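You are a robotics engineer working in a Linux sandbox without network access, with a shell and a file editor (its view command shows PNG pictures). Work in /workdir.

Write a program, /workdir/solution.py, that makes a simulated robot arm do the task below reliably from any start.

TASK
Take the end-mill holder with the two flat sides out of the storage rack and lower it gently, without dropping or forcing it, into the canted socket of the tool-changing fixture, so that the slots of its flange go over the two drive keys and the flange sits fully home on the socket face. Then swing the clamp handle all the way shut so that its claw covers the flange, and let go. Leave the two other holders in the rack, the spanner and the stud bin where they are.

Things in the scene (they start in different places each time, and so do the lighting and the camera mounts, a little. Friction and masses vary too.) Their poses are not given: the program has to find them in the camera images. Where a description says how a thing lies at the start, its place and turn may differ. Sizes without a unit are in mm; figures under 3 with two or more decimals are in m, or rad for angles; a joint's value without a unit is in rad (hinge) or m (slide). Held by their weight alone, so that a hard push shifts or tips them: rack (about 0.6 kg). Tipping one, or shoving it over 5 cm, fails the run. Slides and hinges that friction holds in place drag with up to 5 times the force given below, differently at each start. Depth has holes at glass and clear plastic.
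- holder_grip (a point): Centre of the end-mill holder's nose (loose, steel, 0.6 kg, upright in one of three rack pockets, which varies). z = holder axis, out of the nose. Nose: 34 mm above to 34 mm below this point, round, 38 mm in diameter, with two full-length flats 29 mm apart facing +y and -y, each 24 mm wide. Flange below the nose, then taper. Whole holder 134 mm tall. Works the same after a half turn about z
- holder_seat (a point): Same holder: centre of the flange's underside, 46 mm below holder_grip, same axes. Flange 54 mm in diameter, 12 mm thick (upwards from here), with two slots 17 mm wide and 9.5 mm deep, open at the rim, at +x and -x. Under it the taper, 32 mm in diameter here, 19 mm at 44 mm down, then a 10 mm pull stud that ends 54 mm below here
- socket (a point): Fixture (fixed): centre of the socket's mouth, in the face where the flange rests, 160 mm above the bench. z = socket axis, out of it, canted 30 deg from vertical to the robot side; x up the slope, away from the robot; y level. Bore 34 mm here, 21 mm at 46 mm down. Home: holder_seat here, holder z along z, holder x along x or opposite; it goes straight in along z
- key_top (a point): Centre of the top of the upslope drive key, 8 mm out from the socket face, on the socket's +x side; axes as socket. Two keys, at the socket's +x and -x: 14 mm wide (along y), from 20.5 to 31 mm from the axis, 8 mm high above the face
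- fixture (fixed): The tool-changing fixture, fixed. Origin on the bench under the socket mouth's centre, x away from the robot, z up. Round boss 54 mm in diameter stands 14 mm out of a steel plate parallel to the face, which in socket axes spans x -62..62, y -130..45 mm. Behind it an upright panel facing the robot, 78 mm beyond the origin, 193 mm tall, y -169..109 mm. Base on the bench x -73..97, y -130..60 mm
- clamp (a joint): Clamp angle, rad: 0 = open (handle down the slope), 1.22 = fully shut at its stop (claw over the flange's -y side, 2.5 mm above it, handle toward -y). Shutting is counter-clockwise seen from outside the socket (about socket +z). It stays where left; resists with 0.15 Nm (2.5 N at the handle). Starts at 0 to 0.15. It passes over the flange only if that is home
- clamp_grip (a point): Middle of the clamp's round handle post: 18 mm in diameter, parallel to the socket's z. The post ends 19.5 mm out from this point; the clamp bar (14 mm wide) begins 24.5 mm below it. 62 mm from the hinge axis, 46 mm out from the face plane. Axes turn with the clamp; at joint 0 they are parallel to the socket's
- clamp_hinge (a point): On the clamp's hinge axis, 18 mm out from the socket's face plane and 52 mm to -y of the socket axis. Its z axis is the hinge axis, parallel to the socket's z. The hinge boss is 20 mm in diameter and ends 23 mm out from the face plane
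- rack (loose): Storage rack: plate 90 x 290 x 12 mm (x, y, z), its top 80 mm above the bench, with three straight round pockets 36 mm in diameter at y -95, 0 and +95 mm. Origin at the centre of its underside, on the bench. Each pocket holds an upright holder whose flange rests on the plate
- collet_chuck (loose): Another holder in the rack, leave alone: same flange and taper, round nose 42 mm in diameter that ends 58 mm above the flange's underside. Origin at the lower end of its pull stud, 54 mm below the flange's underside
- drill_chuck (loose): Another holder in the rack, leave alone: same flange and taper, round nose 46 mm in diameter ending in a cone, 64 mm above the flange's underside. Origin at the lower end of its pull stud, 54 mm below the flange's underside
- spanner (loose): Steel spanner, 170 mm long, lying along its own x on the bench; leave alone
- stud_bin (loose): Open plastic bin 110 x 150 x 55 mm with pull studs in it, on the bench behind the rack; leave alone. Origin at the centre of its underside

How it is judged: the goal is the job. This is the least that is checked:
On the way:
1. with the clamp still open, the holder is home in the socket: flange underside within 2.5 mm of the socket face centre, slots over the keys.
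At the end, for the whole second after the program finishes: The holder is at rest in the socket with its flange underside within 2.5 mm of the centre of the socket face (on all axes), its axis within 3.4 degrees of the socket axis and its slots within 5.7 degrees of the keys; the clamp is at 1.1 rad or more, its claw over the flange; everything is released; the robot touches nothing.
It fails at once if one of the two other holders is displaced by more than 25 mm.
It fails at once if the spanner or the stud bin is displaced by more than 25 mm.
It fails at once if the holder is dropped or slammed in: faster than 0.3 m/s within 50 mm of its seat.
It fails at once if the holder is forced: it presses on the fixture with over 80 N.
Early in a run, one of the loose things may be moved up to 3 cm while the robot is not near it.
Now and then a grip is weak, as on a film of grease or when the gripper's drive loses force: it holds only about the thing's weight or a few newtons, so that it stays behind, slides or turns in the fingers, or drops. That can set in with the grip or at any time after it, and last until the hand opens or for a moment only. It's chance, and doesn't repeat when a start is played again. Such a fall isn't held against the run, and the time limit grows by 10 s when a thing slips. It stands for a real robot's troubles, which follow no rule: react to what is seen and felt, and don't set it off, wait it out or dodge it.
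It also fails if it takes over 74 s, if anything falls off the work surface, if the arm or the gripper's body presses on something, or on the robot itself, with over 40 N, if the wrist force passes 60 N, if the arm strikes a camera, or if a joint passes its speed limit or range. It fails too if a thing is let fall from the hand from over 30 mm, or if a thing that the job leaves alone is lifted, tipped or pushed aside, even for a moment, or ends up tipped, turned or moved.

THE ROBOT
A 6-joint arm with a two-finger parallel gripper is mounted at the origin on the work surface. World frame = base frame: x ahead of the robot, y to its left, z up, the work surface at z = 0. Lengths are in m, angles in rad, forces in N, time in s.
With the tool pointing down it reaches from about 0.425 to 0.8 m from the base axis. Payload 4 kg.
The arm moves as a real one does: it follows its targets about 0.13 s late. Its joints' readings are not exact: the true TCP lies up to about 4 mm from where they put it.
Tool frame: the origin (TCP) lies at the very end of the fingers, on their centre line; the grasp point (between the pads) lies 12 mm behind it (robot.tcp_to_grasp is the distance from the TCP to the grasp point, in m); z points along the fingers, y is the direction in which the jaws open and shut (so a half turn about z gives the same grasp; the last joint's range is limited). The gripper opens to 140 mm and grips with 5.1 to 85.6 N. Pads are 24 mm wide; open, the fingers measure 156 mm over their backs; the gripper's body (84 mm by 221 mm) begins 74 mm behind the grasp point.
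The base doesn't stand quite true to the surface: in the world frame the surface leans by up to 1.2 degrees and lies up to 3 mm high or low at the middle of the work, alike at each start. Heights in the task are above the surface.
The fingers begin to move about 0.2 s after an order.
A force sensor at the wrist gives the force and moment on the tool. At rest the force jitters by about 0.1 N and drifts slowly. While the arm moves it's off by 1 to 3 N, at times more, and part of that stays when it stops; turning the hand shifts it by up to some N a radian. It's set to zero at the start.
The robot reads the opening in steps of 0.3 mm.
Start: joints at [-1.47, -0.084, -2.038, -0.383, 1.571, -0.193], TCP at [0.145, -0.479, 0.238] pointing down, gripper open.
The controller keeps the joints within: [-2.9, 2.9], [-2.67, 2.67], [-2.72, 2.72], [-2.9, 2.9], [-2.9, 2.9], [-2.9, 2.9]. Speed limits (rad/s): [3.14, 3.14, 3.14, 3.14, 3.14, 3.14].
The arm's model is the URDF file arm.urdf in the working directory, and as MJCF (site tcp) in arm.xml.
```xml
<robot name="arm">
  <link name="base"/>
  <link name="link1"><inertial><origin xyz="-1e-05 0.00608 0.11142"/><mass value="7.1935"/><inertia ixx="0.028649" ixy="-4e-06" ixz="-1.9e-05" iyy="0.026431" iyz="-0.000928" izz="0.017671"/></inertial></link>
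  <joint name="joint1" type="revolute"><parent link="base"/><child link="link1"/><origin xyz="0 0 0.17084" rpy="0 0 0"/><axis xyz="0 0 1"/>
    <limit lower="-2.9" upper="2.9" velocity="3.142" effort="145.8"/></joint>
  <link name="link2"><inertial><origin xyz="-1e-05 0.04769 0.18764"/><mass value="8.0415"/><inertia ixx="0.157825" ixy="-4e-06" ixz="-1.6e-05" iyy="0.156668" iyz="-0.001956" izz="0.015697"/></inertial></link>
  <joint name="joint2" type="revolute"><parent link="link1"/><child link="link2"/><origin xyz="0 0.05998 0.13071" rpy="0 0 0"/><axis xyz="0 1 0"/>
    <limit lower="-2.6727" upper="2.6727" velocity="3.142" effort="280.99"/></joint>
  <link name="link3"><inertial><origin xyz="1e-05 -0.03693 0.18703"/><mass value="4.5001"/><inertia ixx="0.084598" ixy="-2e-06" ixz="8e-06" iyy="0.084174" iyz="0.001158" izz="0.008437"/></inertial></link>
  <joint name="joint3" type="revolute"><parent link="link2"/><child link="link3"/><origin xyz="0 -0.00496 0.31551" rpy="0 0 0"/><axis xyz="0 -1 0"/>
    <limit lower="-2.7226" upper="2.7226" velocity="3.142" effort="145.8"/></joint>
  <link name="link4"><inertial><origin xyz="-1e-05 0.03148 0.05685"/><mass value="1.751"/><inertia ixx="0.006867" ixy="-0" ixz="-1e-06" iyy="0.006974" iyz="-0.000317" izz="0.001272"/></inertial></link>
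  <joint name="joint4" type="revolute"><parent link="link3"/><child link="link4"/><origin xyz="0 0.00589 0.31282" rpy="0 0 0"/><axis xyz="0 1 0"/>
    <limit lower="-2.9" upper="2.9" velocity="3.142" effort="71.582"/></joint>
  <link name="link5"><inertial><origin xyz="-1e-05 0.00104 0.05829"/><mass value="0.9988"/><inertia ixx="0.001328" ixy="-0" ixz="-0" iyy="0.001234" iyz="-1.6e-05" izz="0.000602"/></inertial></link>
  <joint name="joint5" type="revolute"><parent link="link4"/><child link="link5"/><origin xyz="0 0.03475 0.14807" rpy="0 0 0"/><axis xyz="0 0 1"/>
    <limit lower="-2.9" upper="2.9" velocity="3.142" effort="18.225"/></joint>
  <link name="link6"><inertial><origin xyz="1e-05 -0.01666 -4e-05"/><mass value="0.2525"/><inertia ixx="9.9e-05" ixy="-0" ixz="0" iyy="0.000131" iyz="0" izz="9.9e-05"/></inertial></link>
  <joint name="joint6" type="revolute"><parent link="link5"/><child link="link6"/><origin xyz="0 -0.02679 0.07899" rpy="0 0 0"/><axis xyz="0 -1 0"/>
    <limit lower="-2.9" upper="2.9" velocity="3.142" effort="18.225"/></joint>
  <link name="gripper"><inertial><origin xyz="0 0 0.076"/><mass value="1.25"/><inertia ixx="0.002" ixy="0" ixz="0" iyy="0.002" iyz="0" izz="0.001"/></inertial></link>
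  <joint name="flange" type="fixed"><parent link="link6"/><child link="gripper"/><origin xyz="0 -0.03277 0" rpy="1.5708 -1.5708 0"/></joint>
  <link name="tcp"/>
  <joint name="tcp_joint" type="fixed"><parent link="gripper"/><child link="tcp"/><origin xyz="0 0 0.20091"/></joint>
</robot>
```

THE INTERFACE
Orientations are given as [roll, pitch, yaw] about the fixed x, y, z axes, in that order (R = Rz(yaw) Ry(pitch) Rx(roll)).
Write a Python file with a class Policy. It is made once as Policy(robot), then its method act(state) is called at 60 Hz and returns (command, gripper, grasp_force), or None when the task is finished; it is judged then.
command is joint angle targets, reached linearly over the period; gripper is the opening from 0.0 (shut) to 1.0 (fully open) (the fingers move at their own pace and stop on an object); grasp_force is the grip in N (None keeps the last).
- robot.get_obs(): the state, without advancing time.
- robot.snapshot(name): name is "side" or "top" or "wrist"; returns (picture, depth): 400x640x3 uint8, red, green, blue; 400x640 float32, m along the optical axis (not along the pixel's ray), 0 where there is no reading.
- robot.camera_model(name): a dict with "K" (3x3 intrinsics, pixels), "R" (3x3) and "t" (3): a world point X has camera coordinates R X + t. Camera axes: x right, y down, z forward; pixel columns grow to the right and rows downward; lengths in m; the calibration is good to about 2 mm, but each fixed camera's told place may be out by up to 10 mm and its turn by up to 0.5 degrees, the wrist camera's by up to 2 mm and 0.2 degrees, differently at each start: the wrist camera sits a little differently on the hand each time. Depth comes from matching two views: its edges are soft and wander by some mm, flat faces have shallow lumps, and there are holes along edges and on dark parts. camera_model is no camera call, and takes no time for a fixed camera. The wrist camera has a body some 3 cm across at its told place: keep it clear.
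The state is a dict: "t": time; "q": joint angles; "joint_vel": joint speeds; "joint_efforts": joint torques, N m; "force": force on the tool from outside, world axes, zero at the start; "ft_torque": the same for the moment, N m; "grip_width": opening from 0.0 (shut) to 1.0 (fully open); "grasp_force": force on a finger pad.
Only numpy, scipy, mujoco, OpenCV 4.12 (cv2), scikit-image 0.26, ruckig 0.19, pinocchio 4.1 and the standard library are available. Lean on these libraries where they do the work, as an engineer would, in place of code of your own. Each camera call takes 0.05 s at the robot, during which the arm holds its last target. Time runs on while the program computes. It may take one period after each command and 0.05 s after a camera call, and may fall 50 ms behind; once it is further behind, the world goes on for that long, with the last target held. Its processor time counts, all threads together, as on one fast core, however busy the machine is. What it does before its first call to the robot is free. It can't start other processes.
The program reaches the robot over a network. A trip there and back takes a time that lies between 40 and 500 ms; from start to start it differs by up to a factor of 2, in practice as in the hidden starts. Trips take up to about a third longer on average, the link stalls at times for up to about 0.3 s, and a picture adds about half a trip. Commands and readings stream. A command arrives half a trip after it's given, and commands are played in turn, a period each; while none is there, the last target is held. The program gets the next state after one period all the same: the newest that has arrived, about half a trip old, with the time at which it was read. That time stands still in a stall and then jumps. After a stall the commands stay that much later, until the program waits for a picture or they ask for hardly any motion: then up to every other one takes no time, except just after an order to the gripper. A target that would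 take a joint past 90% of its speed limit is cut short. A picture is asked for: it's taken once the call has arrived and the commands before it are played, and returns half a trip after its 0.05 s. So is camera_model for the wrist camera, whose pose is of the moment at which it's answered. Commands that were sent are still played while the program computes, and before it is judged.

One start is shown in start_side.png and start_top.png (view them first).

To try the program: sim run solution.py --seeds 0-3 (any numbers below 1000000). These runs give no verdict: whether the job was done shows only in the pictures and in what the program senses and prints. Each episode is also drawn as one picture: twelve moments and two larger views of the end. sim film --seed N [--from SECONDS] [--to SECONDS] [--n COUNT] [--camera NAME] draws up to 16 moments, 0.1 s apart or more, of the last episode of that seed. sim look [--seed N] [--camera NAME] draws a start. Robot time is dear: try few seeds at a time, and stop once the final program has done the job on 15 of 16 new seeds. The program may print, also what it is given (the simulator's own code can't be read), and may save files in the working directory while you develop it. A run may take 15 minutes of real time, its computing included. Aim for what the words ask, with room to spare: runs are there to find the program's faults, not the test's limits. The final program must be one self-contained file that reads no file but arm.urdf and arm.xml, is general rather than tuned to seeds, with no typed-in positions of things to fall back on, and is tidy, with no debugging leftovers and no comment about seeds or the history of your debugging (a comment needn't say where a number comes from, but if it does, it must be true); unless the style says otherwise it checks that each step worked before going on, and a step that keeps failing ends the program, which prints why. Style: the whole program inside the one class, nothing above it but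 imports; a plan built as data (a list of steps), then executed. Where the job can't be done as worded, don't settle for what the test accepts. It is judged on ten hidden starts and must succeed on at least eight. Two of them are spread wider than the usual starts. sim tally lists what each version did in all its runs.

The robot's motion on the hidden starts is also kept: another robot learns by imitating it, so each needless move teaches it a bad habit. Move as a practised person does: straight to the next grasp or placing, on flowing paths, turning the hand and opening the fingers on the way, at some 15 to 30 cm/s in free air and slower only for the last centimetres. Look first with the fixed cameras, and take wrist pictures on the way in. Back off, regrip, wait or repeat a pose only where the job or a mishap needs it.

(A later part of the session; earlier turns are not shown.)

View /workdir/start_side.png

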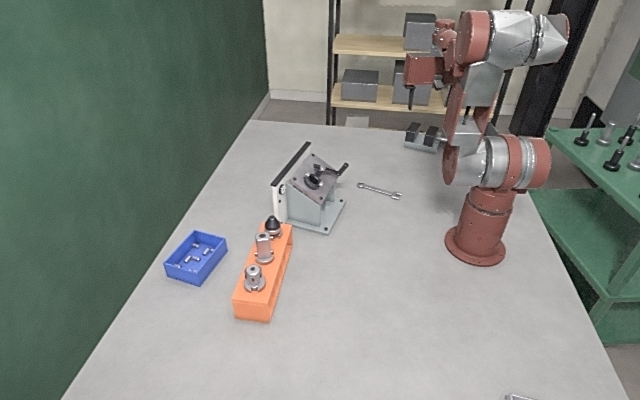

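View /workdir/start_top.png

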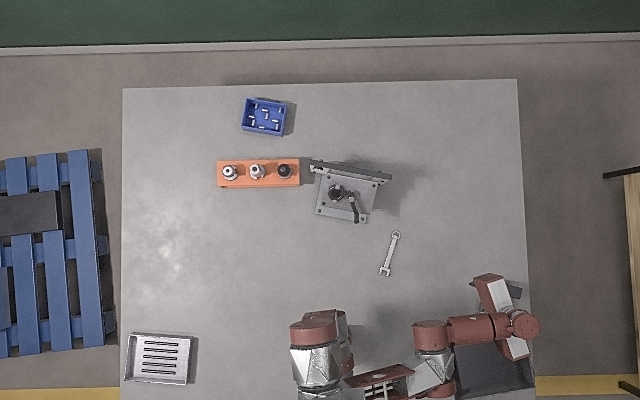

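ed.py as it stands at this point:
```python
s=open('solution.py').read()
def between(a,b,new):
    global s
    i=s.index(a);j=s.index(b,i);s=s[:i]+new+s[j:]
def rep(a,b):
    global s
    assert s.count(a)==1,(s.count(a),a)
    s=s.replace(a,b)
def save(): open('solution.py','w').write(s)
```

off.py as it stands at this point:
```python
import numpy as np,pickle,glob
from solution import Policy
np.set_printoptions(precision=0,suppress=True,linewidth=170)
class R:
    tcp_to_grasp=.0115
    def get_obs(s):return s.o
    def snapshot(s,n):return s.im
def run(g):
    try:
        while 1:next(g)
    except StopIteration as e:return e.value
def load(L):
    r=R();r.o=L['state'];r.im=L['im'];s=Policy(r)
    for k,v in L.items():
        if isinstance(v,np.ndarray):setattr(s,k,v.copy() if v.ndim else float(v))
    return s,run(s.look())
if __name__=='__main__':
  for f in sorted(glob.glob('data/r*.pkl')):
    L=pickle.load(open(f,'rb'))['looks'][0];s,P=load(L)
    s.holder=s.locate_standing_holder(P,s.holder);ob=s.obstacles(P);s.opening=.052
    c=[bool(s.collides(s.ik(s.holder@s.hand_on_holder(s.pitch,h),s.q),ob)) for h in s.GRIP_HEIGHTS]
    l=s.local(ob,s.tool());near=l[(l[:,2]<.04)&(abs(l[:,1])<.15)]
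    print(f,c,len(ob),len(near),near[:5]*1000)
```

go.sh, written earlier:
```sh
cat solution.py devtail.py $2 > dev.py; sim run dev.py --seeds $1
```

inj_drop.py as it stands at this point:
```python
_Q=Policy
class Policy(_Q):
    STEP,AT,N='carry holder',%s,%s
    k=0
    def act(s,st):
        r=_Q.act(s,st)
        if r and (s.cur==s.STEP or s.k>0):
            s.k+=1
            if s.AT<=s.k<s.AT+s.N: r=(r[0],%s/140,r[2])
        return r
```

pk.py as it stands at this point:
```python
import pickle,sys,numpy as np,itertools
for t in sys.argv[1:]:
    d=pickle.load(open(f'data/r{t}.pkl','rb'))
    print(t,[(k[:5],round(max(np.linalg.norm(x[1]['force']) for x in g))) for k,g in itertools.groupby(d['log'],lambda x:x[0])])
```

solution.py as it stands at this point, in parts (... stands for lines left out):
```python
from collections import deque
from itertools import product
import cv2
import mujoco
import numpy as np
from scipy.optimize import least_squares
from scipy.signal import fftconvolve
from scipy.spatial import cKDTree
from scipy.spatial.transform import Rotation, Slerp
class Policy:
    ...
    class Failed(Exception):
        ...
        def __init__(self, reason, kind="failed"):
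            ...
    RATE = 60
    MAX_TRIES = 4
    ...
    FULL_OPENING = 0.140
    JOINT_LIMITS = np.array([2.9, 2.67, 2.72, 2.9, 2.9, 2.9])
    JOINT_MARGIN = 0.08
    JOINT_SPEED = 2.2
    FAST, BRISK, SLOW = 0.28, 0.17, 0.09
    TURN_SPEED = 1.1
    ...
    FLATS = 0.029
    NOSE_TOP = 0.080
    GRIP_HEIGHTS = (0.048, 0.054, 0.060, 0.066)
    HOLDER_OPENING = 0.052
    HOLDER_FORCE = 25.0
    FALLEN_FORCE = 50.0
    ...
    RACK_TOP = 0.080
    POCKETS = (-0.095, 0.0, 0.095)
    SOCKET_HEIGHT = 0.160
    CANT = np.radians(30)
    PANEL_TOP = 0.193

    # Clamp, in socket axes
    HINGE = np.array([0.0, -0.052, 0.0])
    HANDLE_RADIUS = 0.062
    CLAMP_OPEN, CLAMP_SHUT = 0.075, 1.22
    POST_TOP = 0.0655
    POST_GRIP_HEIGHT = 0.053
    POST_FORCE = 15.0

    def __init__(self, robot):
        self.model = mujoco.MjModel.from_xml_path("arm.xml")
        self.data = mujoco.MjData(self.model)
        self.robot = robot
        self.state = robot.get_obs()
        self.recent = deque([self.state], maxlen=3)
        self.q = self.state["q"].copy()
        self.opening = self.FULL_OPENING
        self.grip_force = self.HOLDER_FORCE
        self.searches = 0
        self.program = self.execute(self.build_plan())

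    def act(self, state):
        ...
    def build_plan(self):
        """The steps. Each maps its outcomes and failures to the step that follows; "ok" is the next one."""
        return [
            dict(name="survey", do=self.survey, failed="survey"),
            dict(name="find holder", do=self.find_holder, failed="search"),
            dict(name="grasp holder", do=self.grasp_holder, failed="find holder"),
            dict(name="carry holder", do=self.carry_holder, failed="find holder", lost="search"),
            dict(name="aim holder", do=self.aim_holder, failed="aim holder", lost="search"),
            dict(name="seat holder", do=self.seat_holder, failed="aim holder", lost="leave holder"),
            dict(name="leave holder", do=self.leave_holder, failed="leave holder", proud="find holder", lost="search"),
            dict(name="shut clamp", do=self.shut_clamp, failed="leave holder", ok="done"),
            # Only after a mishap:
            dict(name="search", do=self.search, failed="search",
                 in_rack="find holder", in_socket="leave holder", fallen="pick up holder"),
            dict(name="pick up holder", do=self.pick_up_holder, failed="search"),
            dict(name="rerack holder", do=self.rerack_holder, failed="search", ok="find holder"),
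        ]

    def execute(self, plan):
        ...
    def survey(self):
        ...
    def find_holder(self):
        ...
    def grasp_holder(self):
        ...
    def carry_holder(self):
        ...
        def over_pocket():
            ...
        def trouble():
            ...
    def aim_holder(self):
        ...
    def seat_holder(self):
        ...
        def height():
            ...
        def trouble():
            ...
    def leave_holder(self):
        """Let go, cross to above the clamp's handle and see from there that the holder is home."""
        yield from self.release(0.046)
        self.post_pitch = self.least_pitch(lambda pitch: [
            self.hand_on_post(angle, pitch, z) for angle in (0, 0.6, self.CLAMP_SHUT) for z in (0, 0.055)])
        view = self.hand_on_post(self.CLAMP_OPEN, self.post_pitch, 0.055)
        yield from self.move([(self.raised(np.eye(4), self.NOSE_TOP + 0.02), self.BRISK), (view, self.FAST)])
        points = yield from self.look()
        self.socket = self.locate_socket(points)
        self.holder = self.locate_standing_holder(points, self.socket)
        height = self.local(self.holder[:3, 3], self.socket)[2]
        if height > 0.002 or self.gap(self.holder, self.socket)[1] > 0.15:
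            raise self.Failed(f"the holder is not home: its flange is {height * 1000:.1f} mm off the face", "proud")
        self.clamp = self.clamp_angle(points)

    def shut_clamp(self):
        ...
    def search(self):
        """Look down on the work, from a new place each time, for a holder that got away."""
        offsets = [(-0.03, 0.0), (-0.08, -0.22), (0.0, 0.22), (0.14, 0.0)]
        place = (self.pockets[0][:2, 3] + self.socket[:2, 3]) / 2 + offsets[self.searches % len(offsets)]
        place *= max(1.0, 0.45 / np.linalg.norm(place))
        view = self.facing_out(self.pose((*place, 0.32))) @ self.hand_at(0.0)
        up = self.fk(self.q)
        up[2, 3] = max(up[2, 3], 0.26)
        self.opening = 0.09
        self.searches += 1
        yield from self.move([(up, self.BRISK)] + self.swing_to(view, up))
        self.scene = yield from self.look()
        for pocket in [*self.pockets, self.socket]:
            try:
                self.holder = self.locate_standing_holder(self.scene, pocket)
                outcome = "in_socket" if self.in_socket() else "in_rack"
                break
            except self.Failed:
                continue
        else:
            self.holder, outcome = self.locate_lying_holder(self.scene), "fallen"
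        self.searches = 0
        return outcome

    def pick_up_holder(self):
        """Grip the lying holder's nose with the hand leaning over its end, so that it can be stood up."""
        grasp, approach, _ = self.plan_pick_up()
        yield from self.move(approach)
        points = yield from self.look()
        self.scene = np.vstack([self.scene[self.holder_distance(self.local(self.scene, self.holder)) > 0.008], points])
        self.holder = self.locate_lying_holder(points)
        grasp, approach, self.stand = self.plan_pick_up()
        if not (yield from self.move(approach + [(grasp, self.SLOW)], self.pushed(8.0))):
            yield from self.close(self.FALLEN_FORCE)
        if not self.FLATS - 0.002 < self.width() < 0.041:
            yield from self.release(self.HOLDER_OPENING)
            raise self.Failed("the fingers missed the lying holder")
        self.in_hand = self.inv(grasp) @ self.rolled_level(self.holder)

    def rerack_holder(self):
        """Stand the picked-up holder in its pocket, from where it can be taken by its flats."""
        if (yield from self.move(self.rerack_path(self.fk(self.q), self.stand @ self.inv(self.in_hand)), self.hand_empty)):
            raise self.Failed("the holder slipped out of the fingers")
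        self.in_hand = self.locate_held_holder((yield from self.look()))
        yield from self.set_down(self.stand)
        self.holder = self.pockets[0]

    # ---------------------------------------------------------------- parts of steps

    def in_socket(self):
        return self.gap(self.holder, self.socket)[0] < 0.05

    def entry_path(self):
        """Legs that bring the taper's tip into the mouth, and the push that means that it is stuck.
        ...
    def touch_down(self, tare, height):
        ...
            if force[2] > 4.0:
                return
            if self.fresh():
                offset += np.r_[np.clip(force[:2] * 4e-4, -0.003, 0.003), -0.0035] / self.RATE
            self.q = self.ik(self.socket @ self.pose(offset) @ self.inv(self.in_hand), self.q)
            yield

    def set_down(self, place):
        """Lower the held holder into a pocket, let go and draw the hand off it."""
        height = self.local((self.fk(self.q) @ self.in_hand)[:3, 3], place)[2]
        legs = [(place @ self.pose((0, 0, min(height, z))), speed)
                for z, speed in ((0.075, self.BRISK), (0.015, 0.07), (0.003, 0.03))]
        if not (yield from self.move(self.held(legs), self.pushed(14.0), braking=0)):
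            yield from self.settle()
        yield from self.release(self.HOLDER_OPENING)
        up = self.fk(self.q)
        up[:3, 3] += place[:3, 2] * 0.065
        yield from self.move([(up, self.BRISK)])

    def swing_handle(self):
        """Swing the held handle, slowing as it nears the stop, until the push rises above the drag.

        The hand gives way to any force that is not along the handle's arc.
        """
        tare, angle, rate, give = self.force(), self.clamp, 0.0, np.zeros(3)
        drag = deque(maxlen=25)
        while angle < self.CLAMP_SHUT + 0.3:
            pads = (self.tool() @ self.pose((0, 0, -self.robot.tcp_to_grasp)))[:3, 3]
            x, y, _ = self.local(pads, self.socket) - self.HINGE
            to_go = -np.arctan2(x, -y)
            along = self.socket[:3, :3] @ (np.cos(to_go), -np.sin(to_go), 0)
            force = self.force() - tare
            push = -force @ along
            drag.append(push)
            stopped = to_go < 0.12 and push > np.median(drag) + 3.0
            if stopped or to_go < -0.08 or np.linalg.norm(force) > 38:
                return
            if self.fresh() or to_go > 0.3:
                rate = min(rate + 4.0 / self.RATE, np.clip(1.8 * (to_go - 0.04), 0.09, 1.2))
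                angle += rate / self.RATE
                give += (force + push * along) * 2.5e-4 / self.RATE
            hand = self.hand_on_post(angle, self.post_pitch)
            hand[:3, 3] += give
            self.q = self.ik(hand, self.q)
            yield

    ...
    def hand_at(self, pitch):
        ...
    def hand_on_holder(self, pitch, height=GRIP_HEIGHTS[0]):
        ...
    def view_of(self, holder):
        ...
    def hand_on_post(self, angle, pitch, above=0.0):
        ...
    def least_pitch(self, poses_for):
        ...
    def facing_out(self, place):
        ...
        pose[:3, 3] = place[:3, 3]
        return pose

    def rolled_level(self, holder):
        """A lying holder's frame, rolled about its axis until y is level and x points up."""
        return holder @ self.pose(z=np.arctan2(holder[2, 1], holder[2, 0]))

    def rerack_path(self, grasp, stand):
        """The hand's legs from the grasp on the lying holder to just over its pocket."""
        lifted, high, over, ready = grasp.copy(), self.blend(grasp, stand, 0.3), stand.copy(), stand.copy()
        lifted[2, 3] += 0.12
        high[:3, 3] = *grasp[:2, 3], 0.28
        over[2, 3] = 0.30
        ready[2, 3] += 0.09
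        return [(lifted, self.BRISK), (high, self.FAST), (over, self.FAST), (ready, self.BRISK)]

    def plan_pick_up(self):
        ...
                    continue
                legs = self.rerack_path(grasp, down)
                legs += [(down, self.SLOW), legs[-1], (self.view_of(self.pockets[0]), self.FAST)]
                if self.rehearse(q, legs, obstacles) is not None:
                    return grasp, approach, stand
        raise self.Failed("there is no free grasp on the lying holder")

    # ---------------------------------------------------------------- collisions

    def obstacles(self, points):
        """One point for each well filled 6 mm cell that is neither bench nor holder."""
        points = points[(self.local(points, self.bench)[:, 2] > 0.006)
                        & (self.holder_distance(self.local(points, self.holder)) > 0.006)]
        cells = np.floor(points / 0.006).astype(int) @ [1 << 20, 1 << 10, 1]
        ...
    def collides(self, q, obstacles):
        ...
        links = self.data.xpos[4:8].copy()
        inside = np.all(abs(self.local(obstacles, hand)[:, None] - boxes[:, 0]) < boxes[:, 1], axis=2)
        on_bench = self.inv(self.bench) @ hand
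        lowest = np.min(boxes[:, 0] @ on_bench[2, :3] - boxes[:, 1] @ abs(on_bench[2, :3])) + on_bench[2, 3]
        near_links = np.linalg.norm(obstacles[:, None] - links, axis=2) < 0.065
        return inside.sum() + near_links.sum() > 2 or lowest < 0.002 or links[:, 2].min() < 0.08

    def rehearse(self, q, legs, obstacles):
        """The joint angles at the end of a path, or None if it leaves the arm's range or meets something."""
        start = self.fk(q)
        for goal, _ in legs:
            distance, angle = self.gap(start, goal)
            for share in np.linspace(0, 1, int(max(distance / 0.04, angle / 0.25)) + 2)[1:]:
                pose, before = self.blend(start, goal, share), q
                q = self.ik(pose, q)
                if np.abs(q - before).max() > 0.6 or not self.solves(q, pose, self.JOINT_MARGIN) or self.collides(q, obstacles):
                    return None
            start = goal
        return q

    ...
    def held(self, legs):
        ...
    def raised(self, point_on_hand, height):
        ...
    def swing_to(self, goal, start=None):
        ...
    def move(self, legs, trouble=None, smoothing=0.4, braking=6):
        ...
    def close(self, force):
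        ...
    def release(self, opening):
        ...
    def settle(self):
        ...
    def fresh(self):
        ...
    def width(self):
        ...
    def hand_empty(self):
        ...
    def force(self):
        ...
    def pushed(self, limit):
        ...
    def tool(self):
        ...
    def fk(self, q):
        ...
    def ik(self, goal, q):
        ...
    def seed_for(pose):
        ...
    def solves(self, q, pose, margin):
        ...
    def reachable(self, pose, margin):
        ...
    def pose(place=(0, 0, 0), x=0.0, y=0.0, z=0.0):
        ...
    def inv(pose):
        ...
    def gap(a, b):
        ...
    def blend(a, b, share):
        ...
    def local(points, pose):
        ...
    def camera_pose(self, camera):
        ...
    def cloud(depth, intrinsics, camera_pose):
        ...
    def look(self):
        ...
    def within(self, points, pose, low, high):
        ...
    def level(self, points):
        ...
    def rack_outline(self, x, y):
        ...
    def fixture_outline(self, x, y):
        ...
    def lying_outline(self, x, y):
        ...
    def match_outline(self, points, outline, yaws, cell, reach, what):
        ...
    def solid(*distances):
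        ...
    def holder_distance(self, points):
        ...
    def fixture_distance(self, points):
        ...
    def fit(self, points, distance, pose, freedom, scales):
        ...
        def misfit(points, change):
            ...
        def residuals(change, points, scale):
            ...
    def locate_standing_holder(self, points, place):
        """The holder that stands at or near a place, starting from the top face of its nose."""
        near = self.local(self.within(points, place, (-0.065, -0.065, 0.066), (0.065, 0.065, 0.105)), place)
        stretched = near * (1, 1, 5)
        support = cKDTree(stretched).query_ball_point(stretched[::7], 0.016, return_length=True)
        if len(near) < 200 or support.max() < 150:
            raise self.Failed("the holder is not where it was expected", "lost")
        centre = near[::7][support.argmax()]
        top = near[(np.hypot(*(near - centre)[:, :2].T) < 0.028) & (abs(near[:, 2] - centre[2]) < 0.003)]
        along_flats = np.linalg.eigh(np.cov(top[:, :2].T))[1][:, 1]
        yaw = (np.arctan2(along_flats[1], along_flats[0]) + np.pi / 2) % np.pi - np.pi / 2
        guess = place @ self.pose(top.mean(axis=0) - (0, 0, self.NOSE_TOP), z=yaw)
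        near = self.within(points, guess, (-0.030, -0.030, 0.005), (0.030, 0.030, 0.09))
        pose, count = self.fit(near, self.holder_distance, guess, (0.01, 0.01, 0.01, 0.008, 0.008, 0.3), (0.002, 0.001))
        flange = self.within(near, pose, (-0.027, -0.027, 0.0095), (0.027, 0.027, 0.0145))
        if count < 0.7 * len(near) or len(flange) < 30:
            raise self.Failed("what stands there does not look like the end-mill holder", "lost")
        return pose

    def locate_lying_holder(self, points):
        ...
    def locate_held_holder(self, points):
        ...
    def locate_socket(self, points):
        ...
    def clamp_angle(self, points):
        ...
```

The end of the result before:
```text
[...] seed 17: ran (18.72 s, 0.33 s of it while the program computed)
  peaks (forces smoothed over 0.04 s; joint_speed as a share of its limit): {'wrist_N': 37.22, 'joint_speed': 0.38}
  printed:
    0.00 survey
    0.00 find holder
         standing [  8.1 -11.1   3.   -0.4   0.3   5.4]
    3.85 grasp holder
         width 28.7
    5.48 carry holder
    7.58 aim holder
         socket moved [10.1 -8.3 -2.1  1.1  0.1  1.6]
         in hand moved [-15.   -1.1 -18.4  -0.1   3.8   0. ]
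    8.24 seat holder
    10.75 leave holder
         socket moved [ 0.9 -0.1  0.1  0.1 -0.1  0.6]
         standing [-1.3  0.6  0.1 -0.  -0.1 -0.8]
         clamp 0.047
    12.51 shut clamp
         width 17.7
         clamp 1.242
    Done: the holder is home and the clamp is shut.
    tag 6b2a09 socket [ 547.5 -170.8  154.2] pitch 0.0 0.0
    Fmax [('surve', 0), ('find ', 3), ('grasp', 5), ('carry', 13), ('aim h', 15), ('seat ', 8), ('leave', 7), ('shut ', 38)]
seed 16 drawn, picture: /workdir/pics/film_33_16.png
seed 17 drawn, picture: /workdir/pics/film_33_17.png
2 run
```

```bash
cd /workdir; python - <<'E'
from ed import *
rep("(-0.065, -0.065, 0.066), (0.065, 0.065, 0.105)","(-0.075, -0.075, 0.064), (0.075, 0.075, 0.098)")
rep('''        centre = near[::7][support.argmax()]
        top = near[(np.hypot(*(near - centre)[:, :2].T) < 0.028) & (abs(near[:, 2] - centre[2]) < 0.003)]
''','''        on_faces = near[::7][support > 0.5 * support.max()]
        highest = on_faces[on_faces[:, 2].argmax()]
        top = near[(np.hypot(*(near - highest)[:, :2].T) < 0.04) & (abs(near[:, 2] - highest[2]) < 0.004)]
''')
rep("""starting from the top face of its nose.""","""starting from the highest level face there.""")
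rep("drag = deque(maxlen=25)","drag = deque([self.MOST_DRAG], maxlen=25)")
rep('''            drag.append(push)
            stopped = to_go < 0.12 and push > np.median(drag) + 3.0
            if stopped or''','''            if to_go > 0.11:
                drag.append(push)
            if push > max(drag) + 2.5 or''')
rep("    POST_FORCE = 15.0\n","    POST_FORCE = 15.0\n    MOST_DRAG = 14.0\n")
save()
E
python off.py | grep -c True
cat > kin.py <<'E'
import numpy as np,itertools,io,contextlib
from solution import Policy
rng=np.random.default_rng(0);np.set_printoptions(precision=2,suppress=True,linewidth=170)
Q0=np.array([-1.47, -0.084, -2.038, -0.383, 1.571, -0.193])
class R:
    tcp_to_grasp=.0115
    def get_obs(s):return dict(t=0,q=Q0,force=np.zeros(3),ft_torque=np.zeros(3),joint_vel=np.zeros(6),grip_width=1.,grasp_force=0)
class T(Policy):
    def survey(s):
        s.bench=np.eye(4);s.camera_mount=s.pose((.074,.024,-.182));yield
        s.pockets=[s.pose((*s.c[3:5],.08),z=s.c[5])];s.holder=s.pockets[0];s.socket=s.pose((*s.c[:2],.16),z=s.c[2])@s.pose(y=-s.CANT);s.true=s.socket
        s.socket=s.socket@s.pose(s.c[7:10])
        s.pitch = s.least_pitch(lambda pitch: [s.socket @ s.pose((-0.01, 0, z)) @ s.hand_on_holder(pitch) for z in (0, 0.06, 0.11)])
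    def look(s):
        yield
        return np.zeros((0,3))
    def obstacles(s,p):return p
    def locate_standing_holder(s,p,pl):return pl if pl is s.socket else pl@s.pose(z=s.c[6])
    def locate_socket(s,p):return s.true
    def locate_held_holder(s,p):return s.in_hand
    def clamp_angle(s,p):s.n+=1;return .05 if s.n==1 else 1.22
bad=0
for k in range(120):
    s=T(R());s.n=0;s.c=rng.uniform([.43,-.28,-.45,.38,.02,-.6,-.7,-.02,-.015,-.008],[.75,-.05,.45,.66,.42,.6,.7,.02,.015,.008])
    st=R().get_obs();Q=[];o=io.StringIO()
    with contextlib.redirect_stdout(o):
      while (r:=s.act(st)):
        Q.append(r[0]);w=r[1]*.14
        st=dict(st,t=st['t']+1/60,q=r[0],grip_width=(w if w>0 else (.018 if s.n else .029))/.14,grasp_force=r[2])
    Q=np.array(Q);m=(s.JOINT_LIMITS-abs(Q).max(0));v=abs(np.diff(Q,axis=0)).max()*60 if len(Q)>1 else 0
    if m.min()<.04 or v>2 or 'Done' not in o.getvalue() or np.degrees(max(s.pitch,s.post_pitch))>30:print(s.c[:7],m,round(v,1),np.degrees([getattr(s,'pitch',0),getattr(s,'post_pitch',0)]),o.getvalue()[:90].replace('\n',' '))
E
python kin.py
```

```text
0
[ 0.63 -0.07 -0.3   0.42  0.07 -0.51  0.05] [1.43 2.18 0.2  1.06 1.22 1.8 ] 2.2 [0. 0.] Done: the holder is home and the clamp is shut.
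```

```bash
cd /workdir; cat > inj_keys.py <<'E'
_Q=Policy
class Policy(_Q):
    n=0
    def locate_socket(s,p):
        s.n+=1;T=_Q.locate_socket(s,p)
        return T@s.pose(z=.16) if s.n==1 else T
E
sh go.sh 18 inj_keys.py | grep -v drawn
printf "$(cat inj_drop.py)\n" 45 12 34 | sed "s/'carry holder'/'seat holder'/" > inj.py; sh go.sh 19 inj.py | grep -v drawn
printf "$(cat inj_drop.py)\n" 62 8 33 > inj.py; sh go.sh 20-21 inj.py;printf "$(cat inj_drop.py)\n" 110 10 33 > inj.py; sh go.sh 22-23 inj.py
```

```text
seed 18: ran (27.21 s, 0.8 s of it while the program computed)
  peaks (forces smoothed over 0.04 s; joint_speed as a share of its limit): {'wrist_N': 37.75, 'joint_speed': 0.53}
  printed:
    0.00 survey
    0.00 find holder
         standing [-10.4  -8.2   8.9  -0.5   0.2  10. ]
    4.39 grasp holder
         width 28.7
    6.10 carry holder
    7.93 aim holder
         socket moved [-2.5 -4.6 10.2  1.7  0.2  2.9]
         in hand moved [ 0.1 -1.6 -0.4 -0.   0.4  0. ]
    8.44 seat holder
    10.11 leave holder
         socket moved [ 1.  -2.5  0.1  0.1  0.1 -2.6]
         standing [-4.9  0.4 10.4  5.  -7.8 -0.8]
    leave holder: the holder is not home: its flange is 10.4 mm off the face
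    12.07 find holder
         standing [-0.7  0.3 -0.2 -0.  -0.1  0.5]
    13.37 grasp holder
         width 28.7
    15.07 carry holder
    16.12 aim holder
         socket moved [-0.3  2.1 -0.2 -0.  -0.1 -6.4]
         in hand moved [ 0.1 -1.4 -0.1  0.1  0.3  0. ]
    16.52 seat holder
    18.84 leave holder
         socket moved [-0.2 -0.4  0.1  0.   0.1  0.2]
         standing [-1.4  0.3  0.2 -0.1 -0.  -0.4]
         clamp 0.087
    20.76 shut clamp
         width 17.7
         clamp 1.265
    Done: the holder is home and the clamp is shut.
    tag 80bbea socket [644.6 -94.9 154. ] pitch 0.0 0.0
    Fmax [('surve', 0), ('find ', 5), ('grasp', 3), ('carry', 9), ('aim h', 9), ('seat ', 10), ('leave', 41), ('find ', 3), ('grasp', 3), ('carry', 8), ('aim h', 6), ('seat ', 8), ('leave', 11), ('shut ', 24)]
1 run
seed 19: ran (22.43 s, 0.68 s of it while the program computed)
  peaks (forces smoothed over 0.04 s; joint_speed as a share of its limit): {'wrist_N': 20.45, 'joint_speed': 0.39}
  printed:
    0.00 survey
    0.00 find holder
         standing [ -7.2 -12.7   4.7  -0.4  -0.1 -26.4]
    4.65 grasp holder
         width 28.7
    6.49 carry holder
    8.82 aim holder
         socket moved [-10.1 -10.5  10.1   1.5   0.2   2.2]
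         in hand moved [-0.3  0.  -0.6  0.   0.3  0. ]
    9.22 seat holder
    seat holder: the holder slipped or was stopped 38 mm short of home
    10.99 aim holder
         socket moved [ 0.9 -0.3  0.8  0.  -0.1  0. ]
         in hand moved [ -4.8   0.5 -20.6   0.2  -5.    0. ]
    11.43 seat holder
    13.74 leave holder
         socket moved [-1.   0.  -0.7  0.1  0.1  0.2]
         standing [-1.4  0.9  0.3  0.1 -0.1  2.7]
         clamp 0.045
    15.58 shut clamp
         width 17.7
         clamp 1.254
    Done: the holder is home and the clamp is shut.
    tag b2c340 socket [692.2 -95.3 153.1] pitch 0.0 0.0
    Fmax [('surve', 0), ('find ', 4), ('grasp', 7), ('carry', 8), ('aim h', 7), ('seat ', 9), ('aim h', 6), ('seat ', 7), ('leave', 7), ('shut ', 21)]
1 run
seed 20: ran (16.45 s, 4.97 s of it while the program computed)
  peaks (forces smoothed over 0.04 s; joint_speed as a share of its limit): {'wrist_N': 9.09, 'joint_speed': 0.36}
  printed:
    0.00 survey
    0.00 find holder
         standing [-3.5 10.  -8.3  0.2  0.3 -6.8]
    4.17 grasp holder
         width 28.7
    5.86 carry holder
    carry holder: the holder slipped out of the fingers
    7.47 search
         lying [376.1 -20.8  25.3] axis [-84.6 -52.  -11.9] y [ 48.3 -65.4 -58.2]
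    8.47 pick up holder
    pick up holder: there is no free grasp on the lying holder
    8.47 search
         lying [376.  -20.6  25.3] axis [-84.8 -51.7 -12.1] y [-47.8  64.6  59.5]
    10.54 pick up holder
    pick up holder: there is no free grasp on the lying holder
    10.54 search
         lying [376.7 -20.7  25.3] axis [-84.7 -51.7 -12.1] y [ 47.6 -63.9 -60.5]
    12.20 pick up holder
    pick up holder: there is no free grasp on the lying holder
    12.20 search
         lying [376.5 -20.9  25.3] axis [-84.4 -52.1 -12.4] y [ 47.9 -63.1 -61. ]
    13.88 pick up holder
    pick up holder: there is no free grasp on the lying holder
    Stopped: the step 'pick up holder' failed 4 times.
    tag a6aab0 socket [ 597.7 -291.3  164.7] pitch 0.0 0.0
    Fmax [('surve', 0), ('find ', 4), ('grasp', 4), ('carry', 10), ('searc', 4), ('pick ', 1)]
seed 21: ran (16.52 s, 1.09 s of it while the program computed)
  peaks (forces smoothed over 0.04 s; joint_speed as a share of its limit): {'wrist_N': 8.13, 'joint_speed': 0.43}
  printed:
    0.00 survey
    0.00 find holder
         standing [-11.9 -14.8 -10.5  -0.4  -0.1 -28.9]
    4.09 grasp holder
         width 28.7
    5.97 carry holder
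    carry holder: the holder slipped out of the fingers
    7.60 search
    search: the holder is not to be seen
    8.82 search
    search: the holder is not to be seen
    10.50 search
    search: the holder is not to be seen
    13.02 search
    search: the holder is not to be seen
    Stopped: the step 'search' failed 4 times.
    tag fc122f socket [ 626.3 -191.6  163.2] pitch 0.0 0.0
    Fmax [('surve', 0), ('find ', 2), ('grasp', 4), ('carry', 9), ('searc', 4)]
seed 20 drawn, picture: /workdir/pics/film_37_20.png
seed 21 drawn, picture: /workdir/pics/film_37_21.png
2 run
seed 22: ran (18.25 s, 0.88 s of it while the program computed)
  peaks (forces smoothed over 0.04 s; joint_speed as a share of its limit): {'wrist_N': 8.6, 'joint_speed': 0.3}
  printed:
    0.00 survey
    0.00 find holder
         standing [-5.2 -0.5 -5.2 -0.   0.3 21.5]
    4.04 grasp holder
         width 28.7
    6.06 carry holder
    8.43 aim holder
    aim holder: the holder slipped out of the fingers
    9.06 search
    search: the holder is not to be seen
    10.48 search
    search: the holder is not to be seen
    12.22 search
    search: the holder is not to be seen
    14.85 search
    search: the holder is not to be seen
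    Stopped: the step 'search' failed 4 times.
    tag 002df5 socket [ 476.9 -208.9  156.9] pitch 5.0 0.0
    Fmax [('surve', 0), ('find ', 3), ('grasp', 4), ('carry', 10), ('aim h', 2), ('searc', 3)]
seed 23: ran (18.34 s, 4.59 s of it while the program computed)
  peaks (forces smoothed over 0.04 s; joint_speed as a share of its limit): {'wrist_N': 8.76, 'joint_speed': 0.42}
  printed:
    0.00 survey
    0.00 find holder
         standing [-14.4   1.2   0.3  -0.6   0.3 -23.4]
    4.90 grasp holder
         width 28.7
    6.68 carry holder
    carry holder: the holder slipped out of the fingers
    9.33 search
         lying [407.8  70.8  26.7] axis [-94.  -29.6 -16.9] y [-14.7  -9.4  98.5]
    10.80 pick up holder
    pick up holder: there is no free grasp on the lying holder
    10.80 search
         lying [407.2  72.4  26.9] axis [-93.6 -30.5 -17.6] y [-16.3  -6.9  98.4]
    12.13 pick up holder
    pick up holder: there is no free grasp on the lying holder
    12.13 search
         lying [407.5  72.4  26.8] axis [-93.7 -30.2 -17.6] y [-15.9  -7.9  98.4]
    13.82 pick up holder
    pick up holder: there is no free grasp on the lying holder
    13.82 search
         lying [407.6  72.2  26.8] axis [-93.6 -30.5 -17.3] y [-15.8  -7.4  98.5]
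    15.75 pick up holder
    pick up holder: there is no free grasp on the lying holder
    Stopped: the step 'pick up holder' failed 4 times.
    tag a067fc socket [ 603.  -316.4  153.3] pitch 0.0 0.0
    Fmax [('surve', 0), ('find ', 3), ('grasp', 5), ('carry', 10), ('searc', 3), ('pick ', 1)]
seed 22 drawn, picture: /workdir/pics/film_39_22.png
seed 23 drawn, picture: /workdir/pics/film_39_23.png
2 run
```

```bash
cd /workdir; python - <<'E'
import cv2,numpy as np
cv2.imwrite('pics/a.png',np.vstack([cv2.imread(f'pics/film_{n}.png')[-450:] for n in('37_20','37_21','39_22','39_23')]))
E
```

View /workdir/pics/a.png

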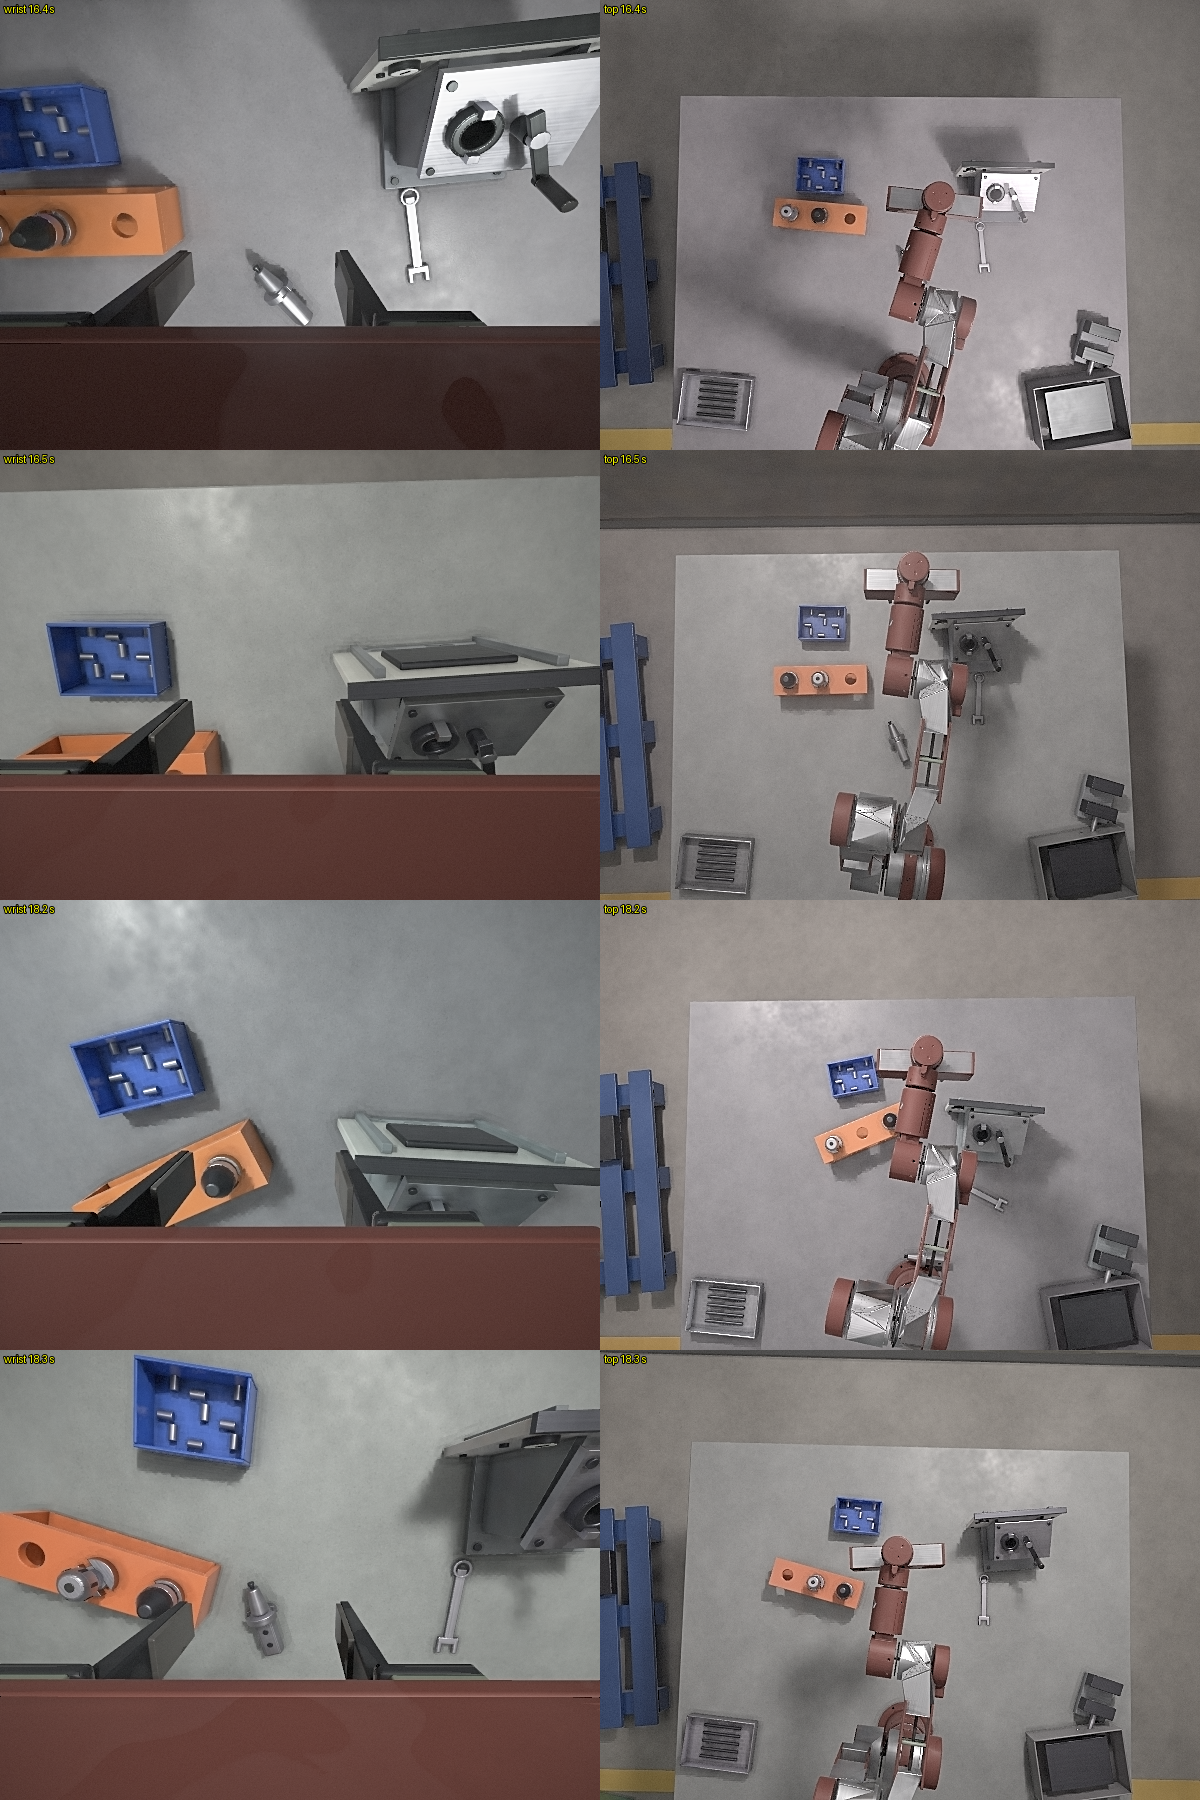

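```bash
cd /workdir; python - <<'E'
from ed import *
rep('''            dict(name="pick up holder", do=self.pick_up_holder, failed="search"),
            dict(name="rerack holder", do=self.rerack_holder, failed="search", ok="find holder"),
''','''            dict(name="pick up holder", do=self.pick_up_holder, failed="search", awkward="turn holder"),
            dict(name="rerack holder", do=self.rerack_holder, failed="search", ok="find holder"),
            dict(name="turn holder", do=self.turn_holder, failed="search", ok="pick up holder"),
''')
rep('''        offsets = [(-0.03, 0.0), (-0.08, -0.22), (0.0, 0.22), (0.14, 0.0)]
        place = (self.pockets[0][:2, 3] + self.socket[:2, 3]) / 2 + offsets[self.searches % len(offsets)]
        place *= max(1.0, 0.45 / np.linalg.norm(place))
        view = self.facing_out(self.pose((*place, 0.32))) @ self.hand_at(0.0)
''','''        views = [((-0.05, 0.0), 0.2), ((-0.08, -0.2), 0.3), ((0.10, 0.0), 0.0), ((-0.05, 0.2), 0.2)]
        offset, pitch = views[self.searches % len(views)]
        place = (self.pockets[0][:2, 3] + self.socket[:2, 3]) / 2 + offset
        place *= max(1.0, 0.44 / np.linalg.norm(place))
        view = self.facing_out(self.pose((*place, 0.34))) @ self.hand_at(pitch)
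''')
rep("self.opening = 0.09\n","self.opening = self.FULL_OPENING\n")
between("    def pick_up_holder","    # ---------------------------------------------------------------- parts of steps",'''    def pick_up_holder(self):
        """Grip the lying holder's nose with the hand leaning over its end, so that it can be stood up."""
        self.target = yield from self.grip_lying_holder(np.radians([60, 70, 50, 80]), self.stand_for)

    def rerack_holder(self):
        """Stand the picked-up holder in its pocket, from where it can be taken by its flats."""
        if (yield from self.move(self.transfer(self.fk(self.q), self.target @ self.inv(self.in_hand)), self.hand_empty)):
            raise self.Failed("the holder slipped out of the fingers")
        self.in_hand = self.locate_held_holder((yield from self.look()))
        yield from self.set_down(self.target)
        self.holder = self.pockets[0]

    def turn_holder(self):
        """Lay an awkwardly lying holder down where the hand can lean over its end."""
        target = yield from self.grip_lying_holder(np.radians([100, 112, 125, 88]), self.bed_for)
        down = target @ self.inv(self.in_hand)
        if (yield from self.move(self.transfer(self.fk(self.q), down), self.hand_empty)):
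            raise self.Failed("the holder slipped out of the fingers")
        yield from self.set_down(target, self.bench[:3, 2])
        self.forget_holder()
        self.holder = target

''')
between("    def set_down","    def swing_handle",'''    def set_down(self, place, up=None):
        """Lower the held holder to a place, along its axis unless told otherwise, let go and draw the hand off."""
        up = self.pose(place[:3, 2] if up is None else up) - np.eye(4)
        height = ((self.fk(self.q) @ self.in_hand) - place)[:3, 3] @ up[:3, 3]
        legs = [(place + up * min(height, z), speed) for z, speed in ((0.075, self.BRISK), (0.015, 0.07), (0.003, 0.03))]
        if not (yield from self.move(self.held(legs), self.pushed(14.0), braking=0)):
            yield from self.settle()
        yield from self.release(self.HOLDER_OPENING)
        yield from self.move([(self.fk(self.q) + up * 0.065, self.BRISK)])

    def forget_holder(self):
        self.scene = self.scene[self.holder_distance(self.local(self.scene, self.holder)) > 0.008]

    def grip_lying_holder(self, pitches, target_for):
        """Go over the lying holder, locate it from close by and grip it; returns where it is to be put."""
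        _, approach, _ = self.plan_lying_grasp(pitches, target_for)
        yield from self.move(approach)
        points = yield from self.look()
        self.forget_holder()
        self.scene = np.vstack([self.scene, points])
        self.holder = self.locate_lying_holder(points)
        grasp, approach, target = self.plan_lying_grasp(pitches, target_for)
        if not (yield from self.move(approach + [(grasp, self.SLOW)], self.pushed(8.0))):
            yield from self.close(self.FALLEN_FORCE)
        if not self.FLATS - 0.002 < self.width() < 0.041:
            yield from self.release(self.HOLDER_OPENING)
            raise self.Failed("the fingers missed the lying holder")
        self.in_hand = self.inv(grasp) @ self.holder
        return target @ self.inv(self.rolled_level(self.holder)) @ self.holder

''')
between("    def rerack_path","    # ---------------------------------------------------------------- collisions",'''    def transfer(self, grasp, down):
        """The hand's legs from the grasp on the lying holder to just over where it will let go."""
        lifted, high, over, ready = grasp.copy(), self.blend(grasp, down, 0.3), down.copy(), down.copy()
        lifted[2, 3] += 0.12
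        high[:3, 3] = *grasp[:2, 3], 0.26
        over[2, 3] = max(0.26, down[2, 3] + 0.17)
        ready[2, 3] += 0.09
        return [(lifted, self.BRISK), (high, self.FAST), (over, self.FAST), (ready, self.BRISK)]

    def plan_lying_grasp(self, pitches, target_for):
        """A free grasp on the lying holder, the legs to above it, and a place to put it that the grasp allows."""
        obstacles, lying, start = self.obstacles(self.scene), self.rolled_level(self.holder), self.fk(self.q)
        for self.opening, pitch, height, flip in product((0.058, 0.046), pitches, (0.048, 0.064, 0.032), (0, np.pi)):
            hand = self.pose((0.003, 0, 0)) @ self.hand_on_holder(pitch, height) @ self.pose(z=flip)
            grasp = lying @ hand
            if not self.free(grasp, obstacles):
                continue
            above = grasp @ self.pose((0, 0, -0.08))
            high = above.copy()
            high[2, 3] = max(above[2, 3], min(start[2, 3], 0.26))
            approach = [(high, self.FAST), (above, self.FAST)]
            q = self.rehearse(self.q, approach + [(grasp, self.SLOW)], obstacles)
            if q is None:
                continue
            for target, onward in target_for(lying, obstacles):
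                if self.free(target @ hand, obstacles):
                    legs = self.transfer(grasp, target @ hand)
                    if self.rehearse(q, legs + [(target @ hand, self.SLOW), legs[-1]] + onward, obstacles) is not None:
                        return grasp, approach, target
        raise self.Failed("there is no free grasp on the holder as it lies", "awkward")

    def stand_for(self, lying, obstacles):
        """Poses in the pocket, the least turn first, each with the hand's path from there on."""
        stands = [self.pockets[0] @ self.pose(z=turn) for turn in np.radians(range(0, 360, 15))]
        for stand in sorted(stands, key=lambda stand: self.gap(stand, lying)[1]):
            yield stand, [(self.view_of(self.pockets[0]), self.FAST)]

    def bed_for(self, lying, obstacles):
        """Poses on bench that is seen to be clear, the nose away from the base, the nearest first."""
        bench = self.local(self.scene[::9], self.bench)
        seen, things = cKDTree(bench[abs(bench[:, 2]) < 0.005, :2]), cKDTree(self.local(obstacles, self.bench)[:, :2])
        on_bench = self.inv(self.bench) @ lying
        tipped = self.pose(z=-np.arctan2(on_bench[1, 2], on_bench[0, 2])) @ on_bench
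        tipped[:2, 3] = 0
        spots = np.mgrid[0.25:0.62:0.05, -0.5:0.51:0.05].reshape(2, -1).T
        spots = spots[(things.query(spots)[0] > 0.09) & (seen.query_ball_point(spots, 0.06, return_length=True) > 150)]
        for x, y in sorted(spots, key=lambda spot: np.linalg.norm(spot - on_bench[:2, 3]))[:30]:
            for turn in (0.0, 0.6, -0.6, 1.2, -1.2):
                bed = self.bench @ self.pose((x, y, 0), z=np.arctan2(y, x) + turn) @ tipped
                if self.free(bed @ self.pose((0.003, 0, 0)) @ self.hand_on_holder(np.radians(60)), obstacles):
                    yield bed, []

''')
rep('''    def rehearse(''','''    def free(self, hand, obstacles):
        q = self.ik(hand, self.seed_for(hand))
        return self.solves(q, hand, self.JOINT_MARGIN) and not self.collides(q, obstacles)

    def rehearse(''')
save()
E
cat > t2.py <<'E'
from off import *
import time
for t in('a6aab0','a067fc','1a4598','3bbf07'):
    d=pickle.load(open(f'data/r{t}.pkl','rb'));L=[l for l in d['looks'] if l['step']=='search'];L=L[-1]
    s,P=load(L);s.scene=P;s.pockets=[s.facing_out(d['looks'][1]['holder'])];s.holder=s.locate_lying_holder(P)
    for nm,p,f in(('stand',[60,70,50,80],s.stand_for),('bed',[100,112,125,88],s.bed_for)):
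        t0=time.time()
        try:
            g,a,T=s.plan_lying_grasp(np.radians(p),f);print(t,nm,'grasp z',g[:3,2]*100,'target',T[:3,3]*1000,T[:3,2]*100,end=' ')
            if nm=='bed':
                s.q=s.rehearse(s.q,a+[(g,1)]+s.transfer(g,T@s.inv(s.rolled_level(s.holder))@g),np.zeros((0,3)));s.forget_holder();s.holder=T
                s.plan_lying_grasp(np.radians([60,70,50,80]),s.stand_for);print('then ok',end=' ')
        except s.Failed as e:print(t,nm,e,end=' ')
        print('%.2fs'%(time.time()-t0))
E
OMP_NUM_THREADS=1 python t2.py
```

```text
a6aab0 stand there is no free grasp on the holder as it lies 0.07s
a6aab0 bed grasp z [-22. -13. -97.] target [400. -50.  25.] [ 47.  88. -10.] then ok 0.35s
a067fc stand there is no free grasp on the holder as it lies 0.08s
a067fc bed grasp z [-20.  -6. -98.] target [400.  50.  26.] [ 47. -86. -18.] then ok 0.26s
1a4598 stand there is no free grasp on the holder as it lies 0.12s
1a4598 bed there is no free grasp on the holder as it lies 0.12s
3bbf07 stand grasp z [-57.  -7. -82.] target [505. 130.  77.] [  0.  -1. 100.] 0.28s
3bbf07 bed there is no free grasp on the holder as it lies 0.08s
```

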